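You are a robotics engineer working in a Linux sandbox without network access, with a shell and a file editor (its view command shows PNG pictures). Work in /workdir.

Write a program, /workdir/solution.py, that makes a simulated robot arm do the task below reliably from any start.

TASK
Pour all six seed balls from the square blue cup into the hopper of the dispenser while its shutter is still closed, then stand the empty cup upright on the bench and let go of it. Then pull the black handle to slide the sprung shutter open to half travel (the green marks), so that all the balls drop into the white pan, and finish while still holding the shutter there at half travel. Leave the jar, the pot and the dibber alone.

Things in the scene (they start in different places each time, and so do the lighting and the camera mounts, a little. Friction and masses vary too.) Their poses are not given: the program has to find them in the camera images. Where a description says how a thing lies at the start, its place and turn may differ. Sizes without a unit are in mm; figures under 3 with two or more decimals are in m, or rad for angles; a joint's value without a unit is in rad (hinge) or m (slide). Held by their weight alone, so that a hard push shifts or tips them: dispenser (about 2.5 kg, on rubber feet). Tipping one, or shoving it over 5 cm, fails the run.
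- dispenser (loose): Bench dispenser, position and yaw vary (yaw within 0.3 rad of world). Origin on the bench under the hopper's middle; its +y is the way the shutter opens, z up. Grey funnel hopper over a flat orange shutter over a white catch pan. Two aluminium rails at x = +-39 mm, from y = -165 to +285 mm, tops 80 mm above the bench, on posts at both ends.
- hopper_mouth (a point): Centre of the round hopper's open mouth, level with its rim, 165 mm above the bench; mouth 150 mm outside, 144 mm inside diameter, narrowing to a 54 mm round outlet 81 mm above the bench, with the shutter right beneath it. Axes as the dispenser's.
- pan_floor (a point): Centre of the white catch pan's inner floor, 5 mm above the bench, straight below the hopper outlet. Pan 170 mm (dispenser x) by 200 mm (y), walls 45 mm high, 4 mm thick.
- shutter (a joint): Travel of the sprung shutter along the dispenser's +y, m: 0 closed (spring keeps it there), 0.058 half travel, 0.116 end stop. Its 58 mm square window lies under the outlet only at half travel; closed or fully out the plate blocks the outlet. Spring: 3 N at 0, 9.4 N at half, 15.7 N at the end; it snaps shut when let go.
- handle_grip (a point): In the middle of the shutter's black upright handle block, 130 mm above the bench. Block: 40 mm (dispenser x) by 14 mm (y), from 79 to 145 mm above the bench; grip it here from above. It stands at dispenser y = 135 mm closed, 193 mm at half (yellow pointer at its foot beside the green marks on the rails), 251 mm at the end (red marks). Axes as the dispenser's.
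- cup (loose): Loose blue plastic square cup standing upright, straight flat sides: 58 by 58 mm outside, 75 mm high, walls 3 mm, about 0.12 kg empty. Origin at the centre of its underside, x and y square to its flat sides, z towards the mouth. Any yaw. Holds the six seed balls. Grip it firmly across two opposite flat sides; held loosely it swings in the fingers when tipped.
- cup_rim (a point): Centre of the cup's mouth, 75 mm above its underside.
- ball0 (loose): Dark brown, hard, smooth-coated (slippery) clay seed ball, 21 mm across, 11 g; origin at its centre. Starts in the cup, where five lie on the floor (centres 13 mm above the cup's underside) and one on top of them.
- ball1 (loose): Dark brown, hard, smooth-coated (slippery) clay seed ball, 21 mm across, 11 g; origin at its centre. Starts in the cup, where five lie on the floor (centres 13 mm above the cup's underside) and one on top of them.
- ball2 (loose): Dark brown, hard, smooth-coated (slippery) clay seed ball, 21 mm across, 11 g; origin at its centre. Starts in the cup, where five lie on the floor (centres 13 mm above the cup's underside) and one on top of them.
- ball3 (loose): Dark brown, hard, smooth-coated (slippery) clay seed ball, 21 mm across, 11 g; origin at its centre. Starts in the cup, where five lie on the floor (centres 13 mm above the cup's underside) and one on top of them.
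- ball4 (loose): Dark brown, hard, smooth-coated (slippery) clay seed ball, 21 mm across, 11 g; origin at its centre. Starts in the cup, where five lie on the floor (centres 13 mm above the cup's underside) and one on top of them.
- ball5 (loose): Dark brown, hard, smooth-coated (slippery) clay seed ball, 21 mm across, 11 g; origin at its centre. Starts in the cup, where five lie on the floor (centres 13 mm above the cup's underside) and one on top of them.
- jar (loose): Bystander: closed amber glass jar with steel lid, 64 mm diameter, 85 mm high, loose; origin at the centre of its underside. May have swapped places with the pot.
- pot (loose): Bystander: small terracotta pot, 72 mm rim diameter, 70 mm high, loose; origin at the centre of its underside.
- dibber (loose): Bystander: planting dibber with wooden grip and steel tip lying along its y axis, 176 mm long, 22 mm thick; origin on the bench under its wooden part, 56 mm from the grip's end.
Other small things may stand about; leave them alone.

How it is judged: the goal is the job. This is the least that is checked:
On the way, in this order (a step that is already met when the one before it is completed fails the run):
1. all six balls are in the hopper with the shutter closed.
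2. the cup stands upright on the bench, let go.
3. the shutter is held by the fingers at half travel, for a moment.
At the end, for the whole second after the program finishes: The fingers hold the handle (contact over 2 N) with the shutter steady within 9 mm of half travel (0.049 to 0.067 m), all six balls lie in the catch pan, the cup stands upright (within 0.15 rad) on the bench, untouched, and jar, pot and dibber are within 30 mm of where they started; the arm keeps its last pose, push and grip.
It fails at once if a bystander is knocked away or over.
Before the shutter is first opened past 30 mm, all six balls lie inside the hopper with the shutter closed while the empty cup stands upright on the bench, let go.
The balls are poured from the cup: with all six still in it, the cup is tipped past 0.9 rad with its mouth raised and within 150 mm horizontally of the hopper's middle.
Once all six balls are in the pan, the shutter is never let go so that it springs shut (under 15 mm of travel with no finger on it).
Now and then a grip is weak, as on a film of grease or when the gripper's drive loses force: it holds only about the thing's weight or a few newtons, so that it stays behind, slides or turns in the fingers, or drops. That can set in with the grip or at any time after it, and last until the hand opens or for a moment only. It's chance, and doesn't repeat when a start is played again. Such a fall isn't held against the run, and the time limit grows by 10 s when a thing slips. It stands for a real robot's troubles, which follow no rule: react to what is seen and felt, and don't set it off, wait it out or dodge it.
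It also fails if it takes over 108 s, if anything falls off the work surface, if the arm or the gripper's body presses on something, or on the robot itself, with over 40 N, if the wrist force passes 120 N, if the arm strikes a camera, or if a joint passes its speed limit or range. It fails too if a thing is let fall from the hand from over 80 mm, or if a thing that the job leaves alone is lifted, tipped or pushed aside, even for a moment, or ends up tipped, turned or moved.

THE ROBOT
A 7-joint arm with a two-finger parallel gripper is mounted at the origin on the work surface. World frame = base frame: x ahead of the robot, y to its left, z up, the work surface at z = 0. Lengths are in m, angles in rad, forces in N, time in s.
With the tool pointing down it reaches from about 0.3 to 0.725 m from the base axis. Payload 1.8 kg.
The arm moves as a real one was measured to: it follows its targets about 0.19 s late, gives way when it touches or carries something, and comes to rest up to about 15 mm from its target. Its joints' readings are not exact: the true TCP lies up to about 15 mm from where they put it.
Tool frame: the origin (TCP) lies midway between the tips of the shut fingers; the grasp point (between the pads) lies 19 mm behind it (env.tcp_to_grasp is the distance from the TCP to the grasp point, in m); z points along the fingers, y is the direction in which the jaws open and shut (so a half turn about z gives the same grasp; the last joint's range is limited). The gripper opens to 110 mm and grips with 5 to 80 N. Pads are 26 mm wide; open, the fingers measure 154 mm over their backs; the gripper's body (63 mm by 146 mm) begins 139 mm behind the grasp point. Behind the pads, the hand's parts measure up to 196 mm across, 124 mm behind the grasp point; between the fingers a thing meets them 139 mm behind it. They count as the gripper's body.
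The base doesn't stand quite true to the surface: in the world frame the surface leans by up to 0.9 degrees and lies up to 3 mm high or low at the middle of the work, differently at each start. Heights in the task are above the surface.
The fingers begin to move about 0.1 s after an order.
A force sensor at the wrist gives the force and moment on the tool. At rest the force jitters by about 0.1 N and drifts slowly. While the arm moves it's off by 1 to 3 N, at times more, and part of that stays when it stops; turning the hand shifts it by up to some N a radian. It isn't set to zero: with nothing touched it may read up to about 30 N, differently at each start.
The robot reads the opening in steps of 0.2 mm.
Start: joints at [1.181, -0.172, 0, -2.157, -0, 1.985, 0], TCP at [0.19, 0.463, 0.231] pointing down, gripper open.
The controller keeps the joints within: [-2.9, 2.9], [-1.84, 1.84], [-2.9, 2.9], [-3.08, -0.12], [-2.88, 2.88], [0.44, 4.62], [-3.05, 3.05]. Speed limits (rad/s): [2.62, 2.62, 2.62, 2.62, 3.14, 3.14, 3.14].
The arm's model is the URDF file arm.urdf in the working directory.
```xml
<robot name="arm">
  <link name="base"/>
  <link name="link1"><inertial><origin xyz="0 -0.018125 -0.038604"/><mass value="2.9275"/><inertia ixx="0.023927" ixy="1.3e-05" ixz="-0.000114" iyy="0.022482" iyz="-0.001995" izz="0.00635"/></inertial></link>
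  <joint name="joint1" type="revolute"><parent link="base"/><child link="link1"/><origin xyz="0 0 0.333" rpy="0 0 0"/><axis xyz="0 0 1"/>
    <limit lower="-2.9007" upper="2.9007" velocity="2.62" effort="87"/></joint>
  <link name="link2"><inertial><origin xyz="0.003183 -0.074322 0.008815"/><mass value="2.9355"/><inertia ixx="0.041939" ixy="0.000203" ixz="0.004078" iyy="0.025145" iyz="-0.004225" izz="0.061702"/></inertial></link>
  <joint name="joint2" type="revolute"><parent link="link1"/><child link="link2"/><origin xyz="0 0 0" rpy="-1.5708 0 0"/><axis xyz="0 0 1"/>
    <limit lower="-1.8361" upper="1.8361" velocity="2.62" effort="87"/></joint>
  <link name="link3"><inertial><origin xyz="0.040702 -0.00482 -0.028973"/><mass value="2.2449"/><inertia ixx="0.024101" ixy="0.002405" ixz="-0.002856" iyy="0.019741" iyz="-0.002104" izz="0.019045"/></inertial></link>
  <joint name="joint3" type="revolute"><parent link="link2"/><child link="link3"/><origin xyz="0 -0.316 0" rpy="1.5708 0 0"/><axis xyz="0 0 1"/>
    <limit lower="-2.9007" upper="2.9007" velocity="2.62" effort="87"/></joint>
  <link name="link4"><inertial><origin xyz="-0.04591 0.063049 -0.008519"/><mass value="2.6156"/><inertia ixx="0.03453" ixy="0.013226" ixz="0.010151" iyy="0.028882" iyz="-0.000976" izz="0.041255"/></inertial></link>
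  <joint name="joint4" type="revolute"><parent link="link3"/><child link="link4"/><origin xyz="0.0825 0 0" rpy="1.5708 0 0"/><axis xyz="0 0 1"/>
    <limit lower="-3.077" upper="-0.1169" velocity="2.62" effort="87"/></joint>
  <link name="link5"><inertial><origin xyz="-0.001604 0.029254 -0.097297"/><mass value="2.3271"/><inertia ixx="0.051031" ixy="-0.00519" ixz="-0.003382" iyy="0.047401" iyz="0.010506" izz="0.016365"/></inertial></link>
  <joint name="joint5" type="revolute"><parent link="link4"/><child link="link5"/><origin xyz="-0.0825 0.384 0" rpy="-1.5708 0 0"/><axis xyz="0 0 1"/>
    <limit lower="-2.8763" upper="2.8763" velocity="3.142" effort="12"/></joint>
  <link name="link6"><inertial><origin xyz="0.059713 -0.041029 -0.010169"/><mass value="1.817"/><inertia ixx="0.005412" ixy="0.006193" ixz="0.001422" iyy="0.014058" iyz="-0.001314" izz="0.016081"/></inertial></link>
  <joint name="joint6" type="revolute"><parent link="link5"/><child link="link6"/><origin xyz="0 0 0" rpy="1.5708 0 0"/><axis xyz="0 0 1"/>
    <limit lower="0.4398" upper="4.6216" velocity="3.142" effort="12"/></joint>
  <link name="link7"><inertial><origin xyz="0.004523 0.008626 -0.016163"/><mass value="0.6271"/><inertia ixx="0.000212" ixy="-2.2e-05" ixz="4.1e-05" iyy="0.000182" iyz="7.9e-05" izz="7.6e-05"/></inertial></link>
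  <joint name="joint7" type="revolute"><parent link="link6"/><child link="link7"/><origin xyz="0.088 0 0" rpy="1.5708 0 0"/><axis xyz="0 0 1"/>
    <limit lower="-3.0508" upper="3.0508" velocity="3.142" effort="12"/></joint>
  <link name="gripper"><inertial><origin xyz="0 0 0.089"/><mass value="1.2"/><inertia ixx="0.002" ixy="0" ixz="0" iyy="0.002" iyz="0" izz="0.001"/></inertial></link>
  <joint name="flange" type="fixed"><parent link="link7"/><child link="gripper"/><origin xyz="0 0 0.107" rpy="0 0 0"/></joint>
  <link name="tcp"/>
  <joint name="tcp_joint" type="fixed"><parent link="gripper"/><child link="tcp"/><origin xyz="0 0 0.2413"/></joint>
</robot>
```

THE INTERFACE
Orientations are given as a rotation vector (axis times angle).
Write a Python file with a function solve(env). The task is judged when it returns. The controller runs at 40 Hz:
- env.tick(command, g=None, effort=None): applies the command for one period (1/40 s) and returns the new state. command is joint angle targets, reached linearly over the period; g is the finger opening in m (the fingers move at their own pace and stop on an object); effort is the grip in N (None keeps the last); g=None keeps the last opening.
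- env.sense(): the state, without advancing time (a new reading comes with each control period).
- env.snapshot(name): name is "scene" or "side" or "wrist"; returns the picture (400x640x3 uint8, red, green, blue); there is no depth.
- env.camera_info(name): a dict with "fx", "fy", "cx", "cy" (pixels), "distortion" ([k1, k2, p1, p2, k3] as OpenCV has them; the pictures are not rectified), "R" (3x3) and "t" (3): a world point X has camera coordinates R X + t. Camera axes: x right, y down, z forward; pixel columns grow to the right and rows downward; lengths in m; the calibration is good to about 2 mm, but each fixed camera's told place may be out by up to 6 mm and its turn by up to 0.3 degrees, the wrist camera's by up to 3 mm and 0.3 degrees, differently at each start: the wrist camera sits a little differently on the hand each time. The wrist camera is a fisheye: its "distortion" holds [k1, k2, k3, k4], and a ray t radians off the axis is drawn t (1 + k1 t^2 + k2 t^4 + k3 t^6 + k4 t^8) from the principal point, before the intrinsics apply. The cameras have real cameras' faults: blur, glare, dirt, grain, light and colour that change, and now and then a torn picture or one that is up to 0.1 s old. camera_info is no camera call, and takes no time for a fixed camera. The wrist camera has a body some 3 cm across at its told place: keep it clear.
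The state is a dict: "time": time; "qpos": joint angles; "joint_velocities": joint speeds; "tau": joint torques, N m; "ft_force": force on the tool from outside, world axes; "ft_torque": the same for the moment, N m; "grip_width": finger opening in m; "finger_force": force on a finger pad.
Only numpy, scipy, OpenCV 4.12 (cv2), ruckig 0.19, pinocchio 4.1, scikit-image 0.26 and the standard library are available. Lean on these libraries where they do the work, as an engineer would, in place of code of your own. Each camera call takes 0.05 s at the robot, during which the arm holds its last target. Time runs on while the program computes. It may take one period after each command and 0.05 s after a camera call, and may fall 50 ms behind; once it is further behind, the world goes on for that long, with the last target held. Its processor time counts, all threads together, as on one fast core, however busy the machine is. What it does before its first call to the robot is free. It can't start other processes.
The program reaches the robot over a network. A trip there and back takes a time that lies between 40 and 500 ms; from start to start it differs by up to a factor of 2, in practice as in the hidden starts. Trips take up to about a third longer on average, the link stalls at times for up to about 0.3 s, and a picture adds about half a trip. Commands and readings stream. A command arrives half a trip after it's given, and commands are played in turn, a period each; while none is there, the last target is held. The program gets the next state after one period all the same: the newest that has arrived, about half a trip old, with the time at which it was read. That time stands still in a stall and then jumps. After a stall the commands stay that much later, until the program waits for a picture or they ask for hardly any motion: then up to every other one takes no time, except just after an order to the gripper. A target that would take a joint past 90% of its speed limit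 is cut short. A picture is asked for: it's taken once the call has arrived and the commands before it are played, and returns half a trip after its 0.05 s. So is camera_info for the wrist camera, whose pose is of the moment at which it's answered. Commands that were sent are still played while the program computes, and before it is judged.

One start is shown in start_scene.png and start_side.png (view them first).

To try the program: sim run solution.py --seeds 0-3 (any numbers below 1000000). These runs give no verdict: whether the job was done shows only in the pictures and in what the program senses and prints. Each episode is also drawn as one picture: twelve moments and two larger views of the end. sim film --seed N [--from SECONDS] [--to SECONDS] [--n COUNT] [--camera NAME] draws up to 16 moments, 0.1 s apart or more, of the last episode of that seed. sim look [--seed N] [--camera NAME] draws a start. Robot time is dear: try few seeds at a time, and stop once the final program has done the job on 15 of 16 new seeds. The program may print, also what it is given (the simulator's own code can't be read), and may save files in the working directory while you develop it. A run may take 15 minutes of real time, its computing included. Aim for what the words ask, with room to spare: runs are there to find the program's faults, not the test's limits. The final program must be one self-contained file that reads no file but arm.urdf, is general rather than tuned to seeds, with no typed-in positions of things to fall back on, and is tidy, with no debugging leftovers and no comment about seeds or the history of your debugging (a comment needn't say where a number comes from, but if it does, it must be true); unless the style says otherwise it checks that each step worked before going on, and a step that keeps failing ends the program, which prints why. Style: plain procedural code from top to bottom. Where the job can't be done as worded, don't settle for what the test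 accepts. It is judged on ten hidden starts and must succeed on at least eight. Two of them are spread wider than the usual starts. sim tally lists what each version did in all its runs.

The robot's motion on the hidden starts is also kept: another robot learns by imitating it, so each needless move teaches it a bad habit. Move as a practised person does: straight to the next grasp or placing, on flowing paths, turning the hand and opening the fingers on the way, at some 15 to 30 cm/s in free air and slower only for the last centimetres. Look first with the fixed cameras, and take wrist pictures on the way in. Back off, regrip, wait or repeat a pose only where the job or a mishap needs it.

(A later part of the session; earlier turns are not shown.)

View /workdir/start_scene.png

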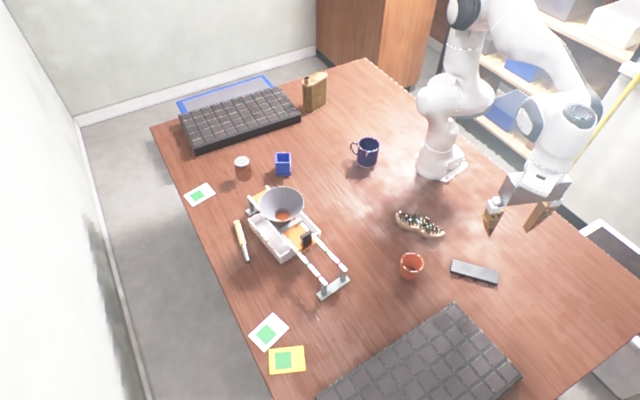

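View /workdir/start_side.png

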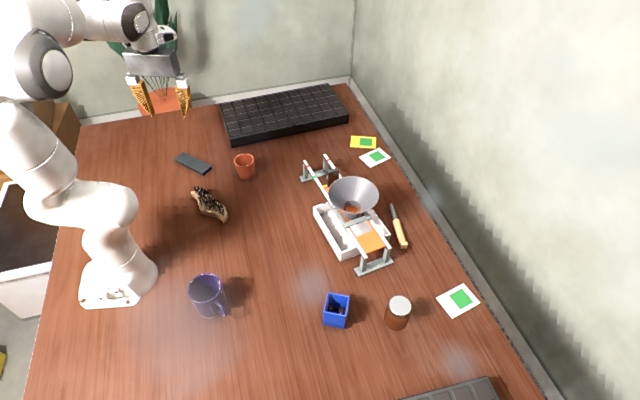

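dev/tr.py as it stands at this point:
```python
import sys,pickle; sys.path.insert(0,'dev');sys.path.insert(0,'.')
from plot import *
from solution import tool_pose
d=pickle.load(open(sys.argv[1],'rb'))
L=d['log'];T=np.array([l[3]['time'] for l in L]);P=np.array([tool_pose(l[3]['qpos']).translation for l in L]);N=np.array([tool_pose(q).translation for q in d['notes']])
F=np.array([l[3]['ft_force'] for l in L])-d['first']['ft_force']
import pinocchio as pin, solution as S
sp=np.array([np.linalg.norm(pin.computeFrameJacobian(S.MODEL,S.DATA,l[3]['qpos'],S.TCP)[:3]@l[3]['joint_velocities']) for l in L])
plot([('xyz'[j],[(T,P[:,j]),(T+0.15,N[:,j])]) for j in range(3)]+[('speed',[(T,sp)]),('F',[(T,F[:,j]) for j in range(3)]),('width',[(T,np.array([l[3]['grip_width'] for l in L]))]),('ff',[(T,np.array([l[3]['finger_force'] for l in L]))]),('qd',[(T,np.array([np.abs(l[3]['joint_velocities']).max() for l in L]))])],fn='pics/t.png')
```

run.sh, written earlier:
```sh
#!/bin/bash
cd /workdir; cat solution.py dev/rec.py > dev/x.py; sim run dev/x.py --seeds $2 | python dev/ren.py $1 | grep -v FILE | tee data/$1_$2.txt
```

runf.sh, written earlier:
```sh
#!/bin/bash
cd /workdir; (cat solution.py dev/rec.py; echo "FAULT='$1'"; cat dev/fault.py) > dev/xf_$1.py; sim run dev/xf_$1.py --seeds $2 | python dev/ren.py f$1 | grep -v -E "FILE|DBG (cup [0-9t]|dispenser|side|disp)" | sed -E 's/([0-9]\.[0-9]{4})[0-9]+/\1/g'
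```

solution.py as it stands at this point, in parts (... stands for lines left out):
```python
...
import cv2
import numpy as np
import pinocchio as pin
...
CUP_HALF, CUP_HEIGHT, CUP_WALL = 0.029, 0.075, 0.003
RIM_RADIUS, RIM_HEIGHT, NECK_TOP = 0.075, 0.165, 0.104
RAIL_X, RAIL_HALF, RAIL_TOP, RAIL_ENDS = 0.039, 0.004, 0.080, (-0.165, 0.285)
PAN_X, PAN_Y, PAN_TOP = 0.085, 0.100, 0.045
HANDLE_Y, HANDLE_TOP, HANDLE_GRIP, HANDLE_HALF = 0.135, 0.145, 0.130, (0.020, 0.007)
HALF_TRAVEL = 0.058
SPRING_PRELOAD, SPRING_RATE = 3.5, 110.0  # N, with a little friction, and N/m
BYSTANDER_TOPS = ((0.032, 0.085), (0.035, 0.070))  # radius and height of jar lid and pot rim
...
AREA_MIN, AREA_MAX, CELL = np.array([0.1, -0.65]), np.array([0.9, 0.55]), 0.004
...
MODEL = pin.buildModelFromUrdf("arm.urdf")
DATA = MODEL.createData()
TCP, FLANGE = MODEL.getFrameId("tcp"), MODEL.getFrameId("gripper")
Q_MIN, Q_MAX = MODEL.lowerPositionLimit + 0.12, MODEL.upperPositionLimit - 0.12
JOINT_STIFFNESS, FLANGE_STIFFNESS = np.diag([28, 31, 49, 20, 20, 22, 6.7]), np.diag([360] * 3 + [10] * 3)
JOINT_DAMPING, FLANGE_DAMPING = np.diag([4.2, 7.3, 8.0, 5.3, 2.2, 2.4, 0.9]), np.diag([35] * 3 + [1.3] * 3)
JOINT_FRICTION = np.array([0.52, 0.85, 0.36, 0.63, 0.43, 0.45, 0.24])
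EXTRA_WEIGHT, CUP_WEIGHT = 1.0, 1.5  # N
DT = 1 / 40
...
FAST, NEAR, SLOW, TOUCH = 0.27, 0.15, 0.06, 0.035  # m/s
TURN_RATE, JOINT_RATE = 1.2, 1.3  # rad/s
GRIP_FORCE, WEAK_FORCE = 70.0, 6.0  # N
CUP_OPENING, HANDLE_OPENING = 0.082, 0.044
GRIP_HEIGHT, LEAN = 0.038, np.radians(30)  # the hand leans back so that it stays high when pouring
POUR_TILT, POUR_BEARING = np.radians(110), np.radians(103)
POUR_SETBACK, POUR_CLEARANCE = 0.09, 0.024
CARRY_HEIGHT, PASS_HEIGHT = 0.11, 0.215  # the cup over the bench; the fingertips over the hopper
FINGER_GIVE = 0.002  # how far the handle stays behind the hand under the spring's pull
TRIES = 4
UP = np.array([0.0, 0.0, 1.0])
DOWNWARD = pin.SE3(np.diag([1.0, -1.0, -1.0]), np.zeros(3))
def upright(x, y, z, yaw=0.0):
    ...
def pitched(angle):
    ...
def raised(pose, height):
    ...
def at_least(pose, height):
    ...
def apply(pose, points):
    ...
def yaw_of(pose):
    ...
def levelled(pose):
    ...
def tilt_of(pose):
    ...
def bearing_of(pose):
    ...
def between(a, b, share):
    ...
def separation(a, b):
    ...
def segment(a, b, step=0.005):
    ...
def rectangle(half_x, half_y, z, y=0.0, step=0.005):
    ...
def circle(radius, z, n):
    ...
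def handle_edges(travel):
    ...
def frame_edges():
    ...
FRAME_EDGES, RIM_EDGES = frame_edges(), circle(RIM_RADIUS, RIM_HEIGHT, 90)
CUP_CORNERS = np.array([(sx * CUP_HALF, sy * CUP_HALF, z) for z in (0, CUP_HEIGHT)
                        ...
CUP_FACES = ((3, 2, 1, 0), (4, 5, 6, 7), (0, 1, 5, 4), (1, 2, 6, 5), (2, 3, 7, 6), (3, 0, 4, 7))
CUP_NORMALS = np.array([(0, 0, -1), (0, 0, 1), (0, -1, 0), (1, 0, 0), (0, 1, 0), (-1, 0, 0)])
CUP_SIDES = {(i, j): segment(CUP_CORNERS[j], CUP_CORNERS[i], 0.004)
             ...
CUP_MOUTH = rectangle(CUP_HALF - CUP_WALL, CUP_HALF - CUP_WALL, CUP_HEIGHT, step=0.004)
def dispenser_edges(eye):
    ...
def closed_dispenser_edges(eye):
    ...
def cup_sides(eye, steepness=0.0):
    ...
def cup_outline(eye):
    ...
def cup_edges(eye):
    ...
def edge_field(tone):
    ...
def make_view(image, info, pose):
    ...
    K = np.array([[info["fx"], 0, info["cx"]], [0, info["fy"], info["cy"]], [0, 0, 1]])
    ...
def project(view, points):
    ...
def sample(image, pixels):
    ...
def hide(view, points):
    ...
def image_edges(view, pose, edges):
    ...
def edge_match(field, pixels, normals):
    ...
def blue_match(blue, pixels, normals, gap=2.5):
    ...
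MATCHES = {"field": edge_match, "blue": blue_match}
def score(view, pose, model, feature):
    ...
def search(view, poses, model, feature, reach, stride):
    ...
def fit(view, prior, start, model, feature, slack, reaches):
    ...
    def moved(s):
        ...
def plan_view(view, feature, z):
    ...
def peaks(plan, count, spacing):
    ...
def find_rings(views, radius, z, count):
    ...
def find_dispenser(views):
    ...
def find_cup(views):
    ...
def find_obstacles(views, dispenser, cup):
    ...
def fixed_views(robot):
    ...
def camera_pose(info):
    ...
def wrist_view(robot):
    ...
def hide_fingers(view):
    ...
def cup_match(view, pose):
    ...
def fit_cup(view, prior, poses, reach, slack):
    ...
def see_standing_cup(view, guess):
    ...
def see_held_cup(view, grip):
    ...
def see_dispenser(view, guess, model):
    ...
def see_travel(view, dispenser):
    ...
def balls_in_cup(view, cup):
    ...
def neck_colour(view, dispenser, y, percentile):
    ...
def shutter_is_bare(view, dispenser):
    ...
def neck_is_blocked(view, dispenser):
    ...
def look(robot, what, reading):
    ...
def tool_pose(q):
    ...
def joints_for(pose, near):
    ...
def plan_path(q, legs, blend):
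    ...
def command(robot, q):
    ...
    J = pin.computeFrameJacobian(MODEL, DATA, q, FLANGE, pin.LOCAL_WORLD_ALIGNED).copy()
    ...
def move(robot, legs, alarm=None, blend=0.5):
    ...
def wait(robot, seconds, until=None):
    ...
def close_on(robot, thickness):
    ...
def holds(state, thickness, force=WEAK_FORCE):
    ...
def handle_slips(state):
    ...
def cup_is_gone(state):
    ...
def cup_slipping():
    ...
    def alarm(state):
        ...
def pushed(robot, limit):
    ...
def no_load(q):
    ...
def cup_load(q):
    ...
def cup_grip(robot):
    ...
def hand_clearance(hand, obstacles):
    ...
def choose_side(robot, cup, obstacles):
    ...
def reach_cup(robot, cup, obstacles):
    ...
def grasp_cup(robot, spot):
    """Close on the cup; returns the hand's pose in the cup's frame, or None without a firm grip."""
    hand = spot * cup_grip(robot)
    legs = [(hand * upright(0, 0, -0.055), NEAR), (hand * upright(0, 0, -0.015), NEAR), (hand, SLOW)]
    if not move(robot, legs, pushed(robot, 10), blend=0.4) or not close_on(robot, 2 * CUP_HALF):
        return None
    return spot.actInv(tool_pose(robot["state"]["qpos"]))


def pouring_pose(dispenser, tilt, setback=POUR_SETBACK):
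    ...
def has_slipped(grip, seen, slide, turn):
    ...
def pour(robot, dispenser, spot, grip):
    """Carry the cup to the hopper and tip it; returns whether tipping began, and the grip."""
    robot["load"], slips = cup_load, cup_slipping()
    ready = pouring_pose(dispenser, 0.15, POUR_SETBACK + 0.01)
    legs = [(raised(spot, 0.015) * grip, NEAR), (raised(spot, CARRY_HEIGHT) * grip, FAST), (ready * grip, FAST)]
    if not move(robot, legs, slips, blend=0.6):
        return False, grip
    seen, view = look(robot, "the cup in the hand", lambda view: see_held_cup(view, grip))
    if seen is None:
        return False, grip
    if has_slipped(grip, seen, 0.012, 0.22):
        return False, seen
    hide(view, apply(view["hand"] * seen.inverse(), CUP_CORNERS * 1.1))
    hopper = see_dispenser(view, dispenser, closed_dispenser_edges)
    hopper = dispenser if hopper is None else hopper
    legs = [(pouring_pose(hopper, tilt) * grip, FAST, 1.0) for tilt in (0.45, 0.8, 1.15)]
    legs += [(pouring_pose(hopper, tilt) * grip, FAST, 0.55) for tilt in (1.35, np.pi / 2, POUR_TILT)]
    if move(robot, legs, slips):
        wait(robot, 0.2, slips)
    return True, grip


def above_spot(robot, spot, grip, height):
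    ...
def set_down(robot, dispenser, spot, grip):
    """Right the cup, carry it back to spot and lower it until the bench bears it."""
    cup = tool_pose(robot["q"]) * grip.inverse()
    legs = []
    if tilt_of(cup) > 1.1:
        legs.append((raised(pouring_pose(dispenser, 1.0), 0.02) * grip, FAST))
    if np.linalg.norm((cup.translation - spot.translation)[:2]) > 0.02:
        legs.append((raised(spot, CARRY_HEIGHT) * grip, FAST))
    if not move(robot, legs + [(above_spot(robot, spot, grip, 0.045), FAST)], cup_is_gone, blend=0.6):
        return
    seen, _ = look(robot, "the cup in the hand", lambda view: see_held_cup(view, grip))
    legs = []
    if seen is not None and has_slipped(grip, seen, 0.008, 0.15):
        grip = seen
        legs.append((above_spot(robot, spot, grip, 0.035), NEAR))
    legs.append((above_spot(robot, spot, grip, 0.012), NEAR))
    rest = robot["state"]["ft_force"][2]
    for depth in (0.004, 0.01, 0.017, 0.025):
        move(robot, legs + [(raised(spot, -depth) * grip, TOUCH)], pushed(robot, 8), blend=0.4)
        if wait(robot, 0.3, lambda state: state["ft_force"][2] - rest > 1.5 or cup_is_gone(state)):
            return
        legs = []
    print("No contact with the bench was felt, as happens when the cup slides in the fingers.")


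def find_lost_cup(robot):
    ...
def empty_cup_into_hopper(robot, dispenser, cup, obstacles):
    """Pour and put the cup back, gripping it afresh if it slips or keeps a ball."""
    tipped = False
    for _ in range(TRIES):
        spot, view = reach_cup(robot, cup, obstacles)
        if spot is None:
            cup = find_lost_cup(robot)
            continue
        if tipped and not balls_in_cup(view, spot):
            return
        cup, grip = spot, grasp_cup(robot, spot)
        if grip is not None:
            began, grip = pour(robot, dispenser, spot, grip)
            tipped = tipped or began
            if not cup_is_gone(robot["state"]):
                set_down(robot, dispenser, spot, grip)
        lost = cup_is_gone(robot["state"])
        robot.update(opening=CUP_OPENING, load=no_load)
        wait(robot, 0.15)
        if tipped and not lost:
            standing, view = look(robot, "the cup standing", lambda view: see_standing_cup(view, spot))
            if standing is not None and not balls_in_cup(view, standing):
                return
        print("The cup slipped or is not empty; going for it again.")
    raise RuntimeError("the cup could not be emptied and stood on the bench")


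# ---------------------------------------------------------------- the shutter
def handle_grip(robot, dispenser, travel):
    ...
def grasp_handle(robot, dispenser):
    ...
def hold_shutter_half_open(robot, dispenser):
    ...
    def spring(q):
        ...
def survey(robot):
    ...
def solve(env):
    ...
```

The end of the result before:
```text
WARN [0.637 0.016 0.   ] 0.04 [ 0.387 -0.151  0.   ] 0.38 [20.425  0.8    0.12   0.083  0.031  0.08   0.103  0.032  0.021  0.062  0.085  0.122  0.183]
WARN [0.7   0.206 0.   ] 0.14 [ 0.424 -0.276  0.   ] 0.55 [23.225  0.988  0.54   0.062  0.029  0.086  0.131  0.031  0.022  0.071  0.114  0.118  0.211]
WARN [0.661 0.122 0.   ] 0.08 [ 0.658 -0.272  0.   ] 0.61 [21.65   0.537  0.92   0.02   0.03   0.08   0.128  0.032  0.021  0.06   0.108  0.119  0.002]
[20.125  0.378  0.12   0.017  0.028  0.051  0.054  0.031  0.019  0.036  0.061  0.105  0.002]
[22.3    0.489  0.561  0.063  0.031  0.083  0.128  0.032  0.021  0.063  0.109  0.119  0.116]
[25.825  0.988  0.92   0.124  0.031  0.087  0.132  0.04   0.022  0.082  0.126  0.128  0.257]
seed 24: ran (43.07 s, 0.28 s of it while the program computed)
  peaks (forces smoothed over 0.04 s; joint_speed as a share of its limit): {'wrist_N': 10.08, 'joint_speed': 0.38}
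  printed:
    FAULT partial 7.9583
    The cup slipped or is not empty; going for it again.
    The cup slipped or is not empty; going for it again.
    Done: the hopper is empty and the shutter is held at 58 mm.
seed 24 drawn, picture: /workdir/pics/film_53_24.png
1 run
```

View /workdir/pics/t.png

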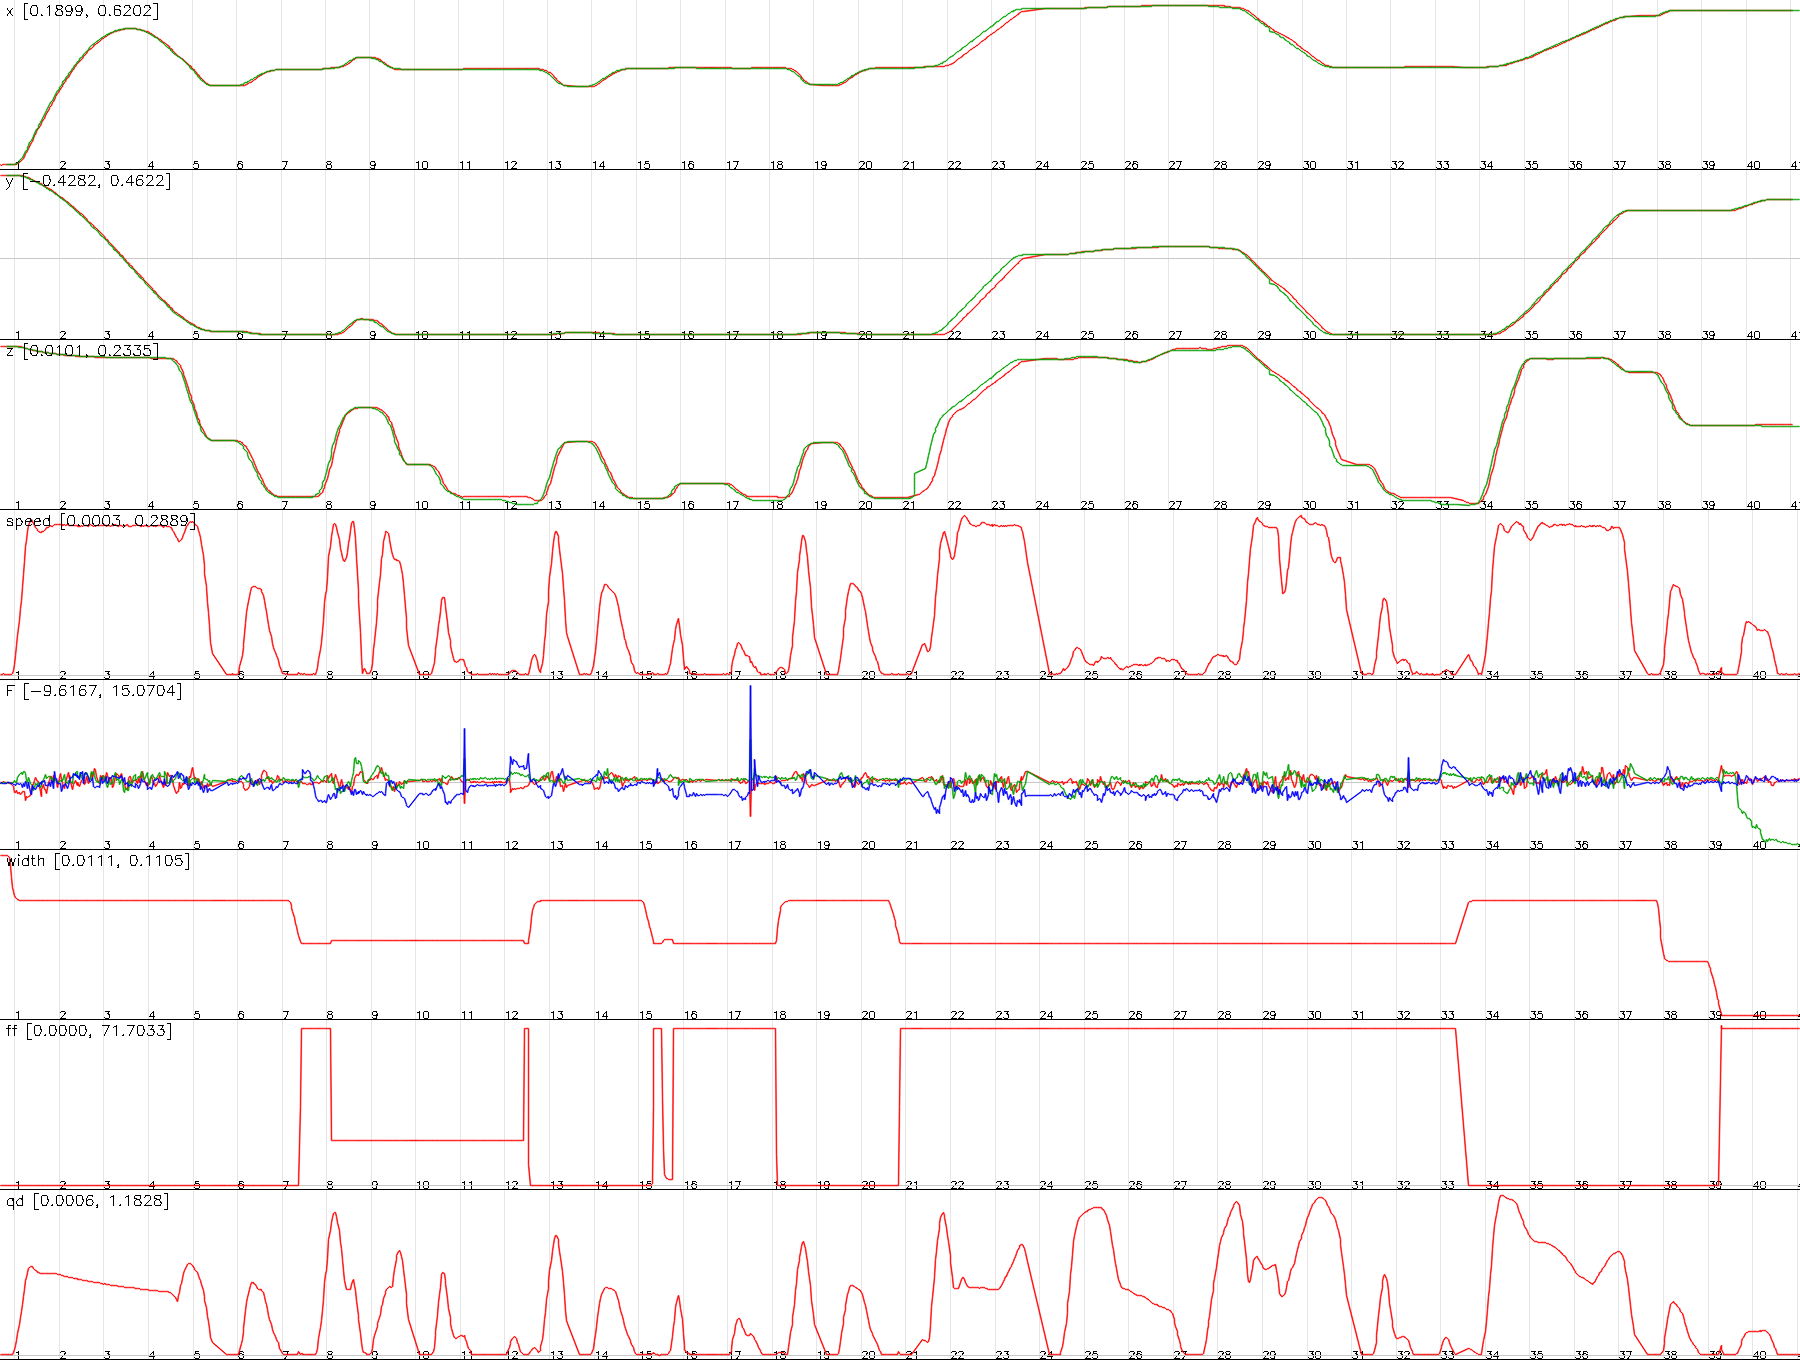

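```bash
cd /workdir; python - <<'E'
s=open('solution.py').read()
def rep(a,b):
    global s
    assert a in s,a
    s=s.replace(a,b)
rep('''    rest = robot["state"]["ft_force"][2]
    for depth''','''    rest = robot["state"]["ft_force"][2]

    def landed(state):
        short = tool_pose(state["qpos"]).translation[2] - tool_pose(robot["q"]).translation[2]
        held_up = short > 0.002 and np.abs(state["joint_velocities"]).max() < 0.02
        return held_up or state["ft_force"][2] - rest > 1.5 or cup_is_gone(state)

    for depth''')
rep('''wait(robot, 0.3, lambda state: state["ft_force"][2] - rest > 1.5 or cup_is_gone(state))''','wait(robot, 0.4, landed)')
open('solution.py','w').write(s)
E
grep -n DBG solution.py; sim run solution.py --seeds 1000-1007
```

```text
seed 1000: ran (28.4 s, 0.23 s of it while the program computed)
  peaks (forces smoothed over 0.04 s; joint_speed as a share of its limit): {'wrist_N': 9.42, 'joint_speed': 0.43}
  printed:
    Done: the hopper is empty and the shutter is held at 61 mm.
seed 1001: ran (26.38 s, 0.12 s of it while the program computed)
  peaks (forces smoothed over 0.04 s; joint_speed as a share of its limit): {'wrist_N': 9.72, 'joint_speed': 0.41}
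  printed:
    Done: the hopper is empty and the shutter is held at 58 mm.
seed 1002: ran (32.2 s, 0.24 s of it while the program computed)
  peaks (forces smoothed over 0.04 s; joint_speed as a share of its limit): {'wrist_N': 9.86, 'joint_speed': 0.42}
  printed:
    The cup slipped or is not empty; going for it again.
    Done: the hopper is empty and the shutter is held at 57 mm.
seed 1003: ran (24.93 s, 0.35 s of it while the program computed)
  peaks (forces smoothed over 0.04 s; joint_speed as a share of its limit): {'wrist_N': 9.45, 'joint_speed': 0.43}
  printed:
    Done: the hopper is empty and the shutter is held at 56 mm.
seed 1004: ran (26.67 s, 0.14 s of it while the program computed)
  peaks (forces smoothed over 0.04 s; joint_speed as a share of its limit): {'wrist_N': 9.39, 'joint_speed': 0.39}
  printed:
    Done: the hopper is empty and the shutter is held at 58 mm.
seed 1005: ran (38.22 s, 0.28 s of it while the program computed)
  peaks (forces smoothed over 0.04 s; joint_speed as a share of its limit): {'wrist_N': 9.89, 'joint_speed': 0.42}
  printed:
    The cup slipped or is not empty; going for it again.
    The cup slipped or is not empty; going for it again.
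    Done: the hopper is empty and the shutter is held at 57 mm.
seed 1006: ran (29.31 s, 0.37 s of it while the program computed)
  peaks (forces smoothed over 0.04 s; joint_speed as a share of its limit): {'wrist_N': 9.66, 'joint_speed': 0.48}
  printed:
    Done: the hopper is empty and the shutter is held at 59 mm.
seed 1007: ran (27.04 s, 0.26 s of it while the program computed)
  peaks (forces smoothed over 0.04 s; joint_speed as a share of its limit): {'wrist_N': 9.62, 'joint_speed': 0.43}
  printed:
    Done: the hopper is empty and the shutter is held at 57 mm.
seed 1000 drawn, picture: /workdir/pics/film_61_1000.png
seed 1001 drawn, picture: /workdir/pics/film_61_1001.png
seed 1002 drawn, picture: /workdir/pics/film_61_1002.png
seed 1003 drawn, picture: /workdir/pics/film_61_1003.png
seed 1004 drawn, picture: /workdir/pics/film_61_1004.png
seed 1005 drawn, picture: /workdir/pics/film_61_1005.png
seed 1006 drawn, picture: /workdir/pics/film_61_1006.png
seed 1007 drawn, picture: /workdir/pics/film_61_1007.png
8 run
```

```bash
cd /workdir; sim film --seed 1005 --from 5.5 --to 19 --n 16 --camera wrist; sim film --seed 1002 --from 5.5 --to 14 --n 16 --camera wrist
```

```text
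picture: /workdir/pics/part_1_1005.png
picture: /workdir/pics/part_2_1002.png
```

View /workdir/pics/part_1_1005.png

View /workdir/pics/part_2_1002.png

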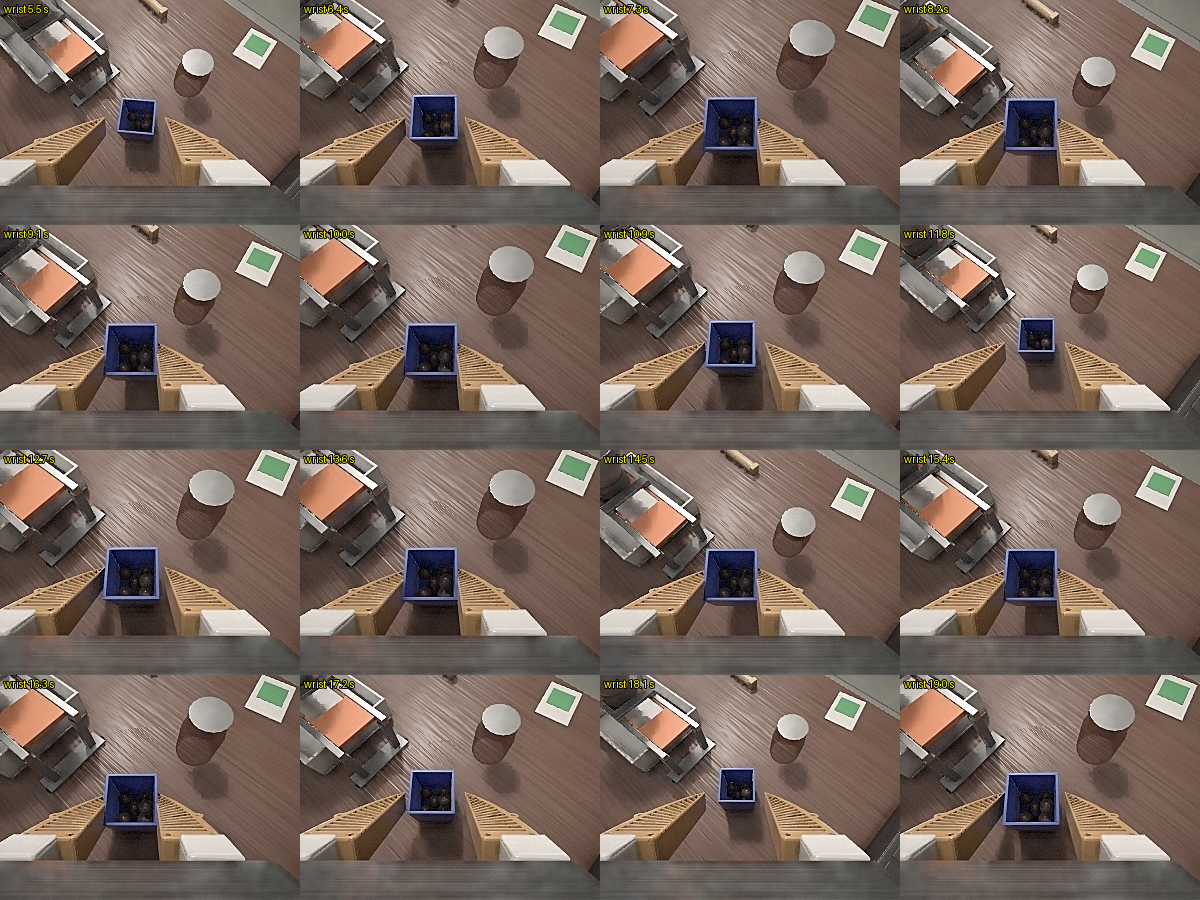

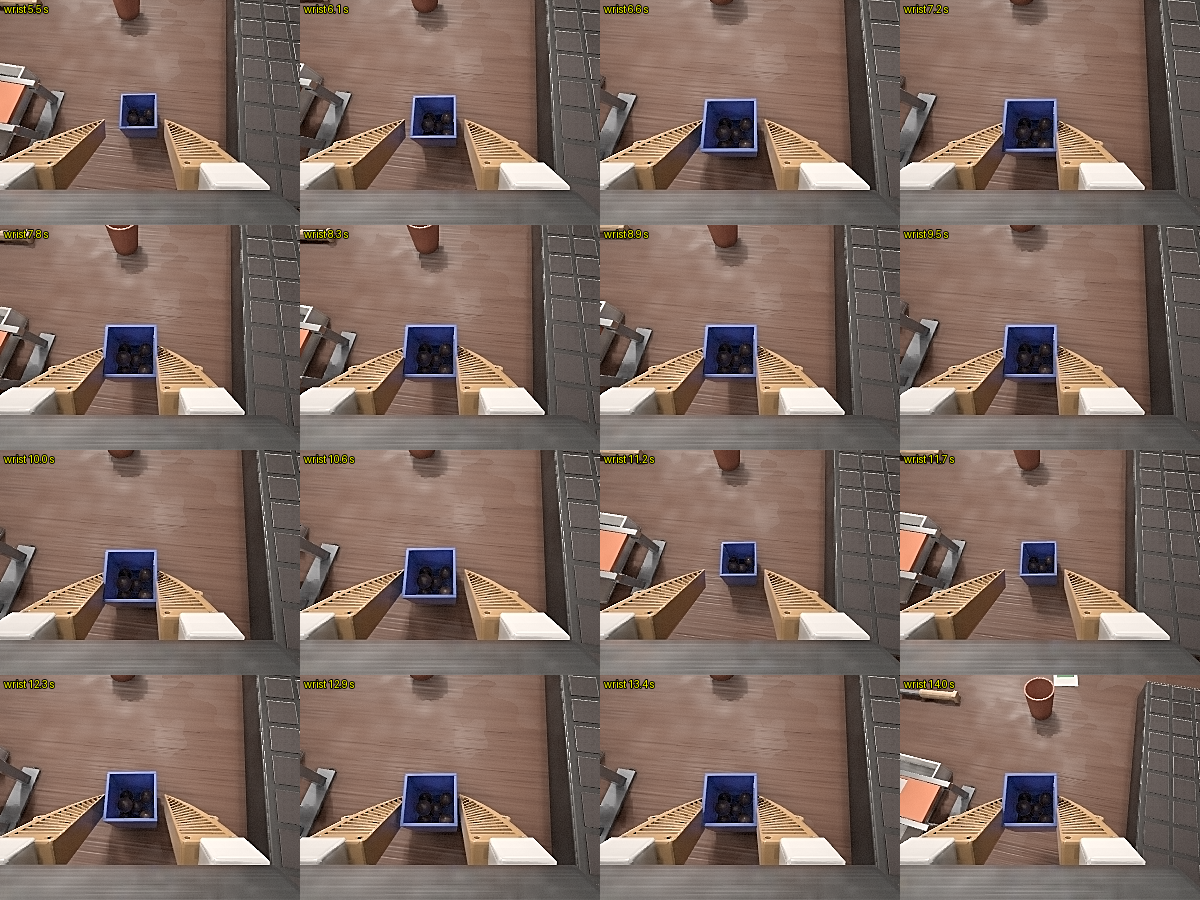

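```bash
cd /workdir; python - <<'E'
s=open('solution.py').read()
def sub(a,b,new):
    global s
    i=s.index(a); j=s.index(b,i+1); s=s[:i]+new+s[j:]
def rep(a,b):
    global s
    assert a in s,a
    s=s.replace(a,b)
rep('''    legs = [(hand * upright(0, 0, -0.055), NEAR), (hand * upright(0, 0, -0.015), NEAR), (hand, SLOW)]
    if not move(robot, legs, pushed(robot, 10), blend=0.4) or not close_on(robot, 2 * CUP_HALF):
        return None
''','''    distance, _ = separation(tool_pose(robot["q"]), hand)
    legs = [(hand * upright(0, 0, -back), NEAR) for back in (0.055, 0.015) if back < distance]
    if not move(robot, legs + [(hand, SLOW)], pushed(robot, 10), blend=0.4):
        print("The hand met something on its way to the cup.")
        return None
    if not close_on(robot, 2 * CUP_HALF):
        print("The fingers got no firm grip on the cup.")
        return None
''')
sub('def pour(','    hide(view, apply(view["hand"] * seen','''def carry_to_hopper(robot, dispenser, spot, grip):
    """Lift the cup and bring it up to the rim; returns False if the grip does not last."""
    robot["load"] = cup_load
    height = (raised(spot, CARRY_HEIGHT) * grip).translation[2]
    ready = pouring_pose(dispenser, 0.15, POUR_SETBACK + 0.01) * grip
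    for _ in range(TRIES):
        if move(robot, [(at_least(tool_pose(robot["q"]), height), FAST), (ready, FAST)], cup_slipping(), blend=0.6):
            return True
        print(f"The grip on the cup went weak; it is now {robot['state']['finger_force']:.0f} N.")
        if not holds(robot["state"], 2 * CUP_HALF, GRIP_FORCE / 2):
            break
    return False


def pour(robot, dispenser, spot, grip):
    """Carry the cup to the hopper and tip it; returns whether tipping began, and the grip."""
    if not carry_to_hopper(robot, dispenser, spot, grip):
        return False, grip
    seen, view = look(robot, "the cup in the hand", lambda view: see_held_cup(view, grip))
    if seen is None:
        return False, grip
    if has_slipped(grip, seen, 0.012, 0.22):
        print("The cup has slipped in the fingers.")
        return False, seen
''')
rep('''    if move(robot, legs, slips):
        wait(robot, 0.2, slips)
''','''    if move(robot, legs, cup_slipping()):
        wait(robot, 0.2)
    else:
        print("The grip on the cup went weak while tipping it.")
''')
sub('    tipped = False\n','# ------','''    tipped = False
    spot, view = reach_cup(robot, cup, obstacles)
    for _ in range(TRIES + 1):
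        if spot is None:
            spot, view = reach_cup(robot, find_lost_cup(robot), obstacles)
        if spot is None:
            break
        if tipped and not balls_in_cup(view, spot):
            return
        cup, grip = spot, grasp_cup(robot, spot)
        if grip is not None:
            began, grip = pour(robot, dispenser, cup, grip)
            tipped = tipped or began
            if not cup_is_gone(robot["state"]):
                set_down(robot, dispenser, cup, grip)
        placed = grip is not None and not cup_is_gone(robot["state"])
        robot.update(opening=CUP_OPENING, load=no_load)
        wait(robot, 0.15)
        if placed:
            spot, view = look(robot, "the cup standing", lambda view: see_standing_cup(view, cup))
        if not placed or spot is None:
            spot, view = reach_cup(robot, cup, obstacles)
    raise RuntimeError("the cup could not be emptied and stood on the bench")


''')
rep("    for _ in range(TRIES + 1):\n","    for _ in range(TRIES + 2):\n")
open('solution.py','w').write(s)
E
awk 'length>120{print FILENAME": "FNR}' solution.py; OMP_NUM_THREADS=1 python dev/plan_test.py 2 150 | tail -5;  dev/runf.sh partial 1002; dev/run.sh d 1005; cat > dev/ev.py <<'E'
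import pickle,sys,numpy as np
for f in sys.argv[1:]:
    L=pickle.load(open(f,'rb'))['log'];ff=np.array([l[3]['finger_force'] for l in L]);g=np.array([l[1]==0 for l in L]);T=[l[3]['time'] for l in L]
    on=False;ev=[]
    for i in range(len(L)):
        if not g[i]: on=False
        elif ff[i]>55: on=True
        elif on: ev.append((round(T[i],2),round(float(ff[i]),1)))
    print(f,ev[:10],ev[-1:])
E
python dev/ev.py data/fpartial_1002.pkl data/d_1005.pkl;  python dev/tr.py data/fpartial_1002.pkl
```

View /workdir/pics/t.png

```text
[20.     0.376  0.169  0.017  0.024  0.033  0.035  0.031  0.016  0.035  0.058  0.104  0.02 ]
[22.038  0.499  0.559  0.064  0.031  0.082  0.126  0.032  0.021  0.064  0.106  0.117  0.13 ]
[25.925  0.849  0.92   0.147  0.031  0.087  0.132  0.04   0.022  0.082  0.126  0.128  0.278]
seed 1002: ran (31.91 s, 0.13 s of it while the program computed)
  peaks (forces smoothed over 0.04 s; joint_speed as a share of its limit): {'wrist_N': 9.8, 'joint_speed': 0.42}
  printed:
    FAULT partial 7.525
    The grip on the cup went weak; it is now 20 N.
    Done: the hopper is empty and the shutter is held at 58 mm.
seed 1002 drawn, picture: /workdir/pics/film_62_1002.png
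1 run
seed 1005: ran (26.86 s, 0.3 s of it while the program computed)
  peaks (forces smoothed over 0.04 s; joint_speed as a share of its limit): {'wrist_N': 9.79, 'joint_speed': 0.42}
  printed:
    The grip on the cup went weak; it is now 70 N.
    Done: the hopper is empty and the shutter is held at 56 mm.
seed 1005 drawn, picture: /workdir/pics/film_63_1005.png
1 run
data/fpartial_1002.pkl [(7.67, 19.9), (7.69, 19.9), (7.72, 19.9), (7.75, 19.9), (7.78, 19.9), (7.8, 19.9), (7.83, 19.9), (7.85, 19.9), (7.88, 19.9), (7.91, 19.9)] [(10.88, 19.9)]
data/d_1005.pkl [(7.35, 39.1), (7.38, 17.4), (7.4, 12.5), (7.42, 11.1), (7.45, 10.6), (7.47, 10.5), (7.5, 10.4), (7.53, 10.4), (7.55, 10.4), (7.58, 10.4)] [(7.62, 10.4)]
```

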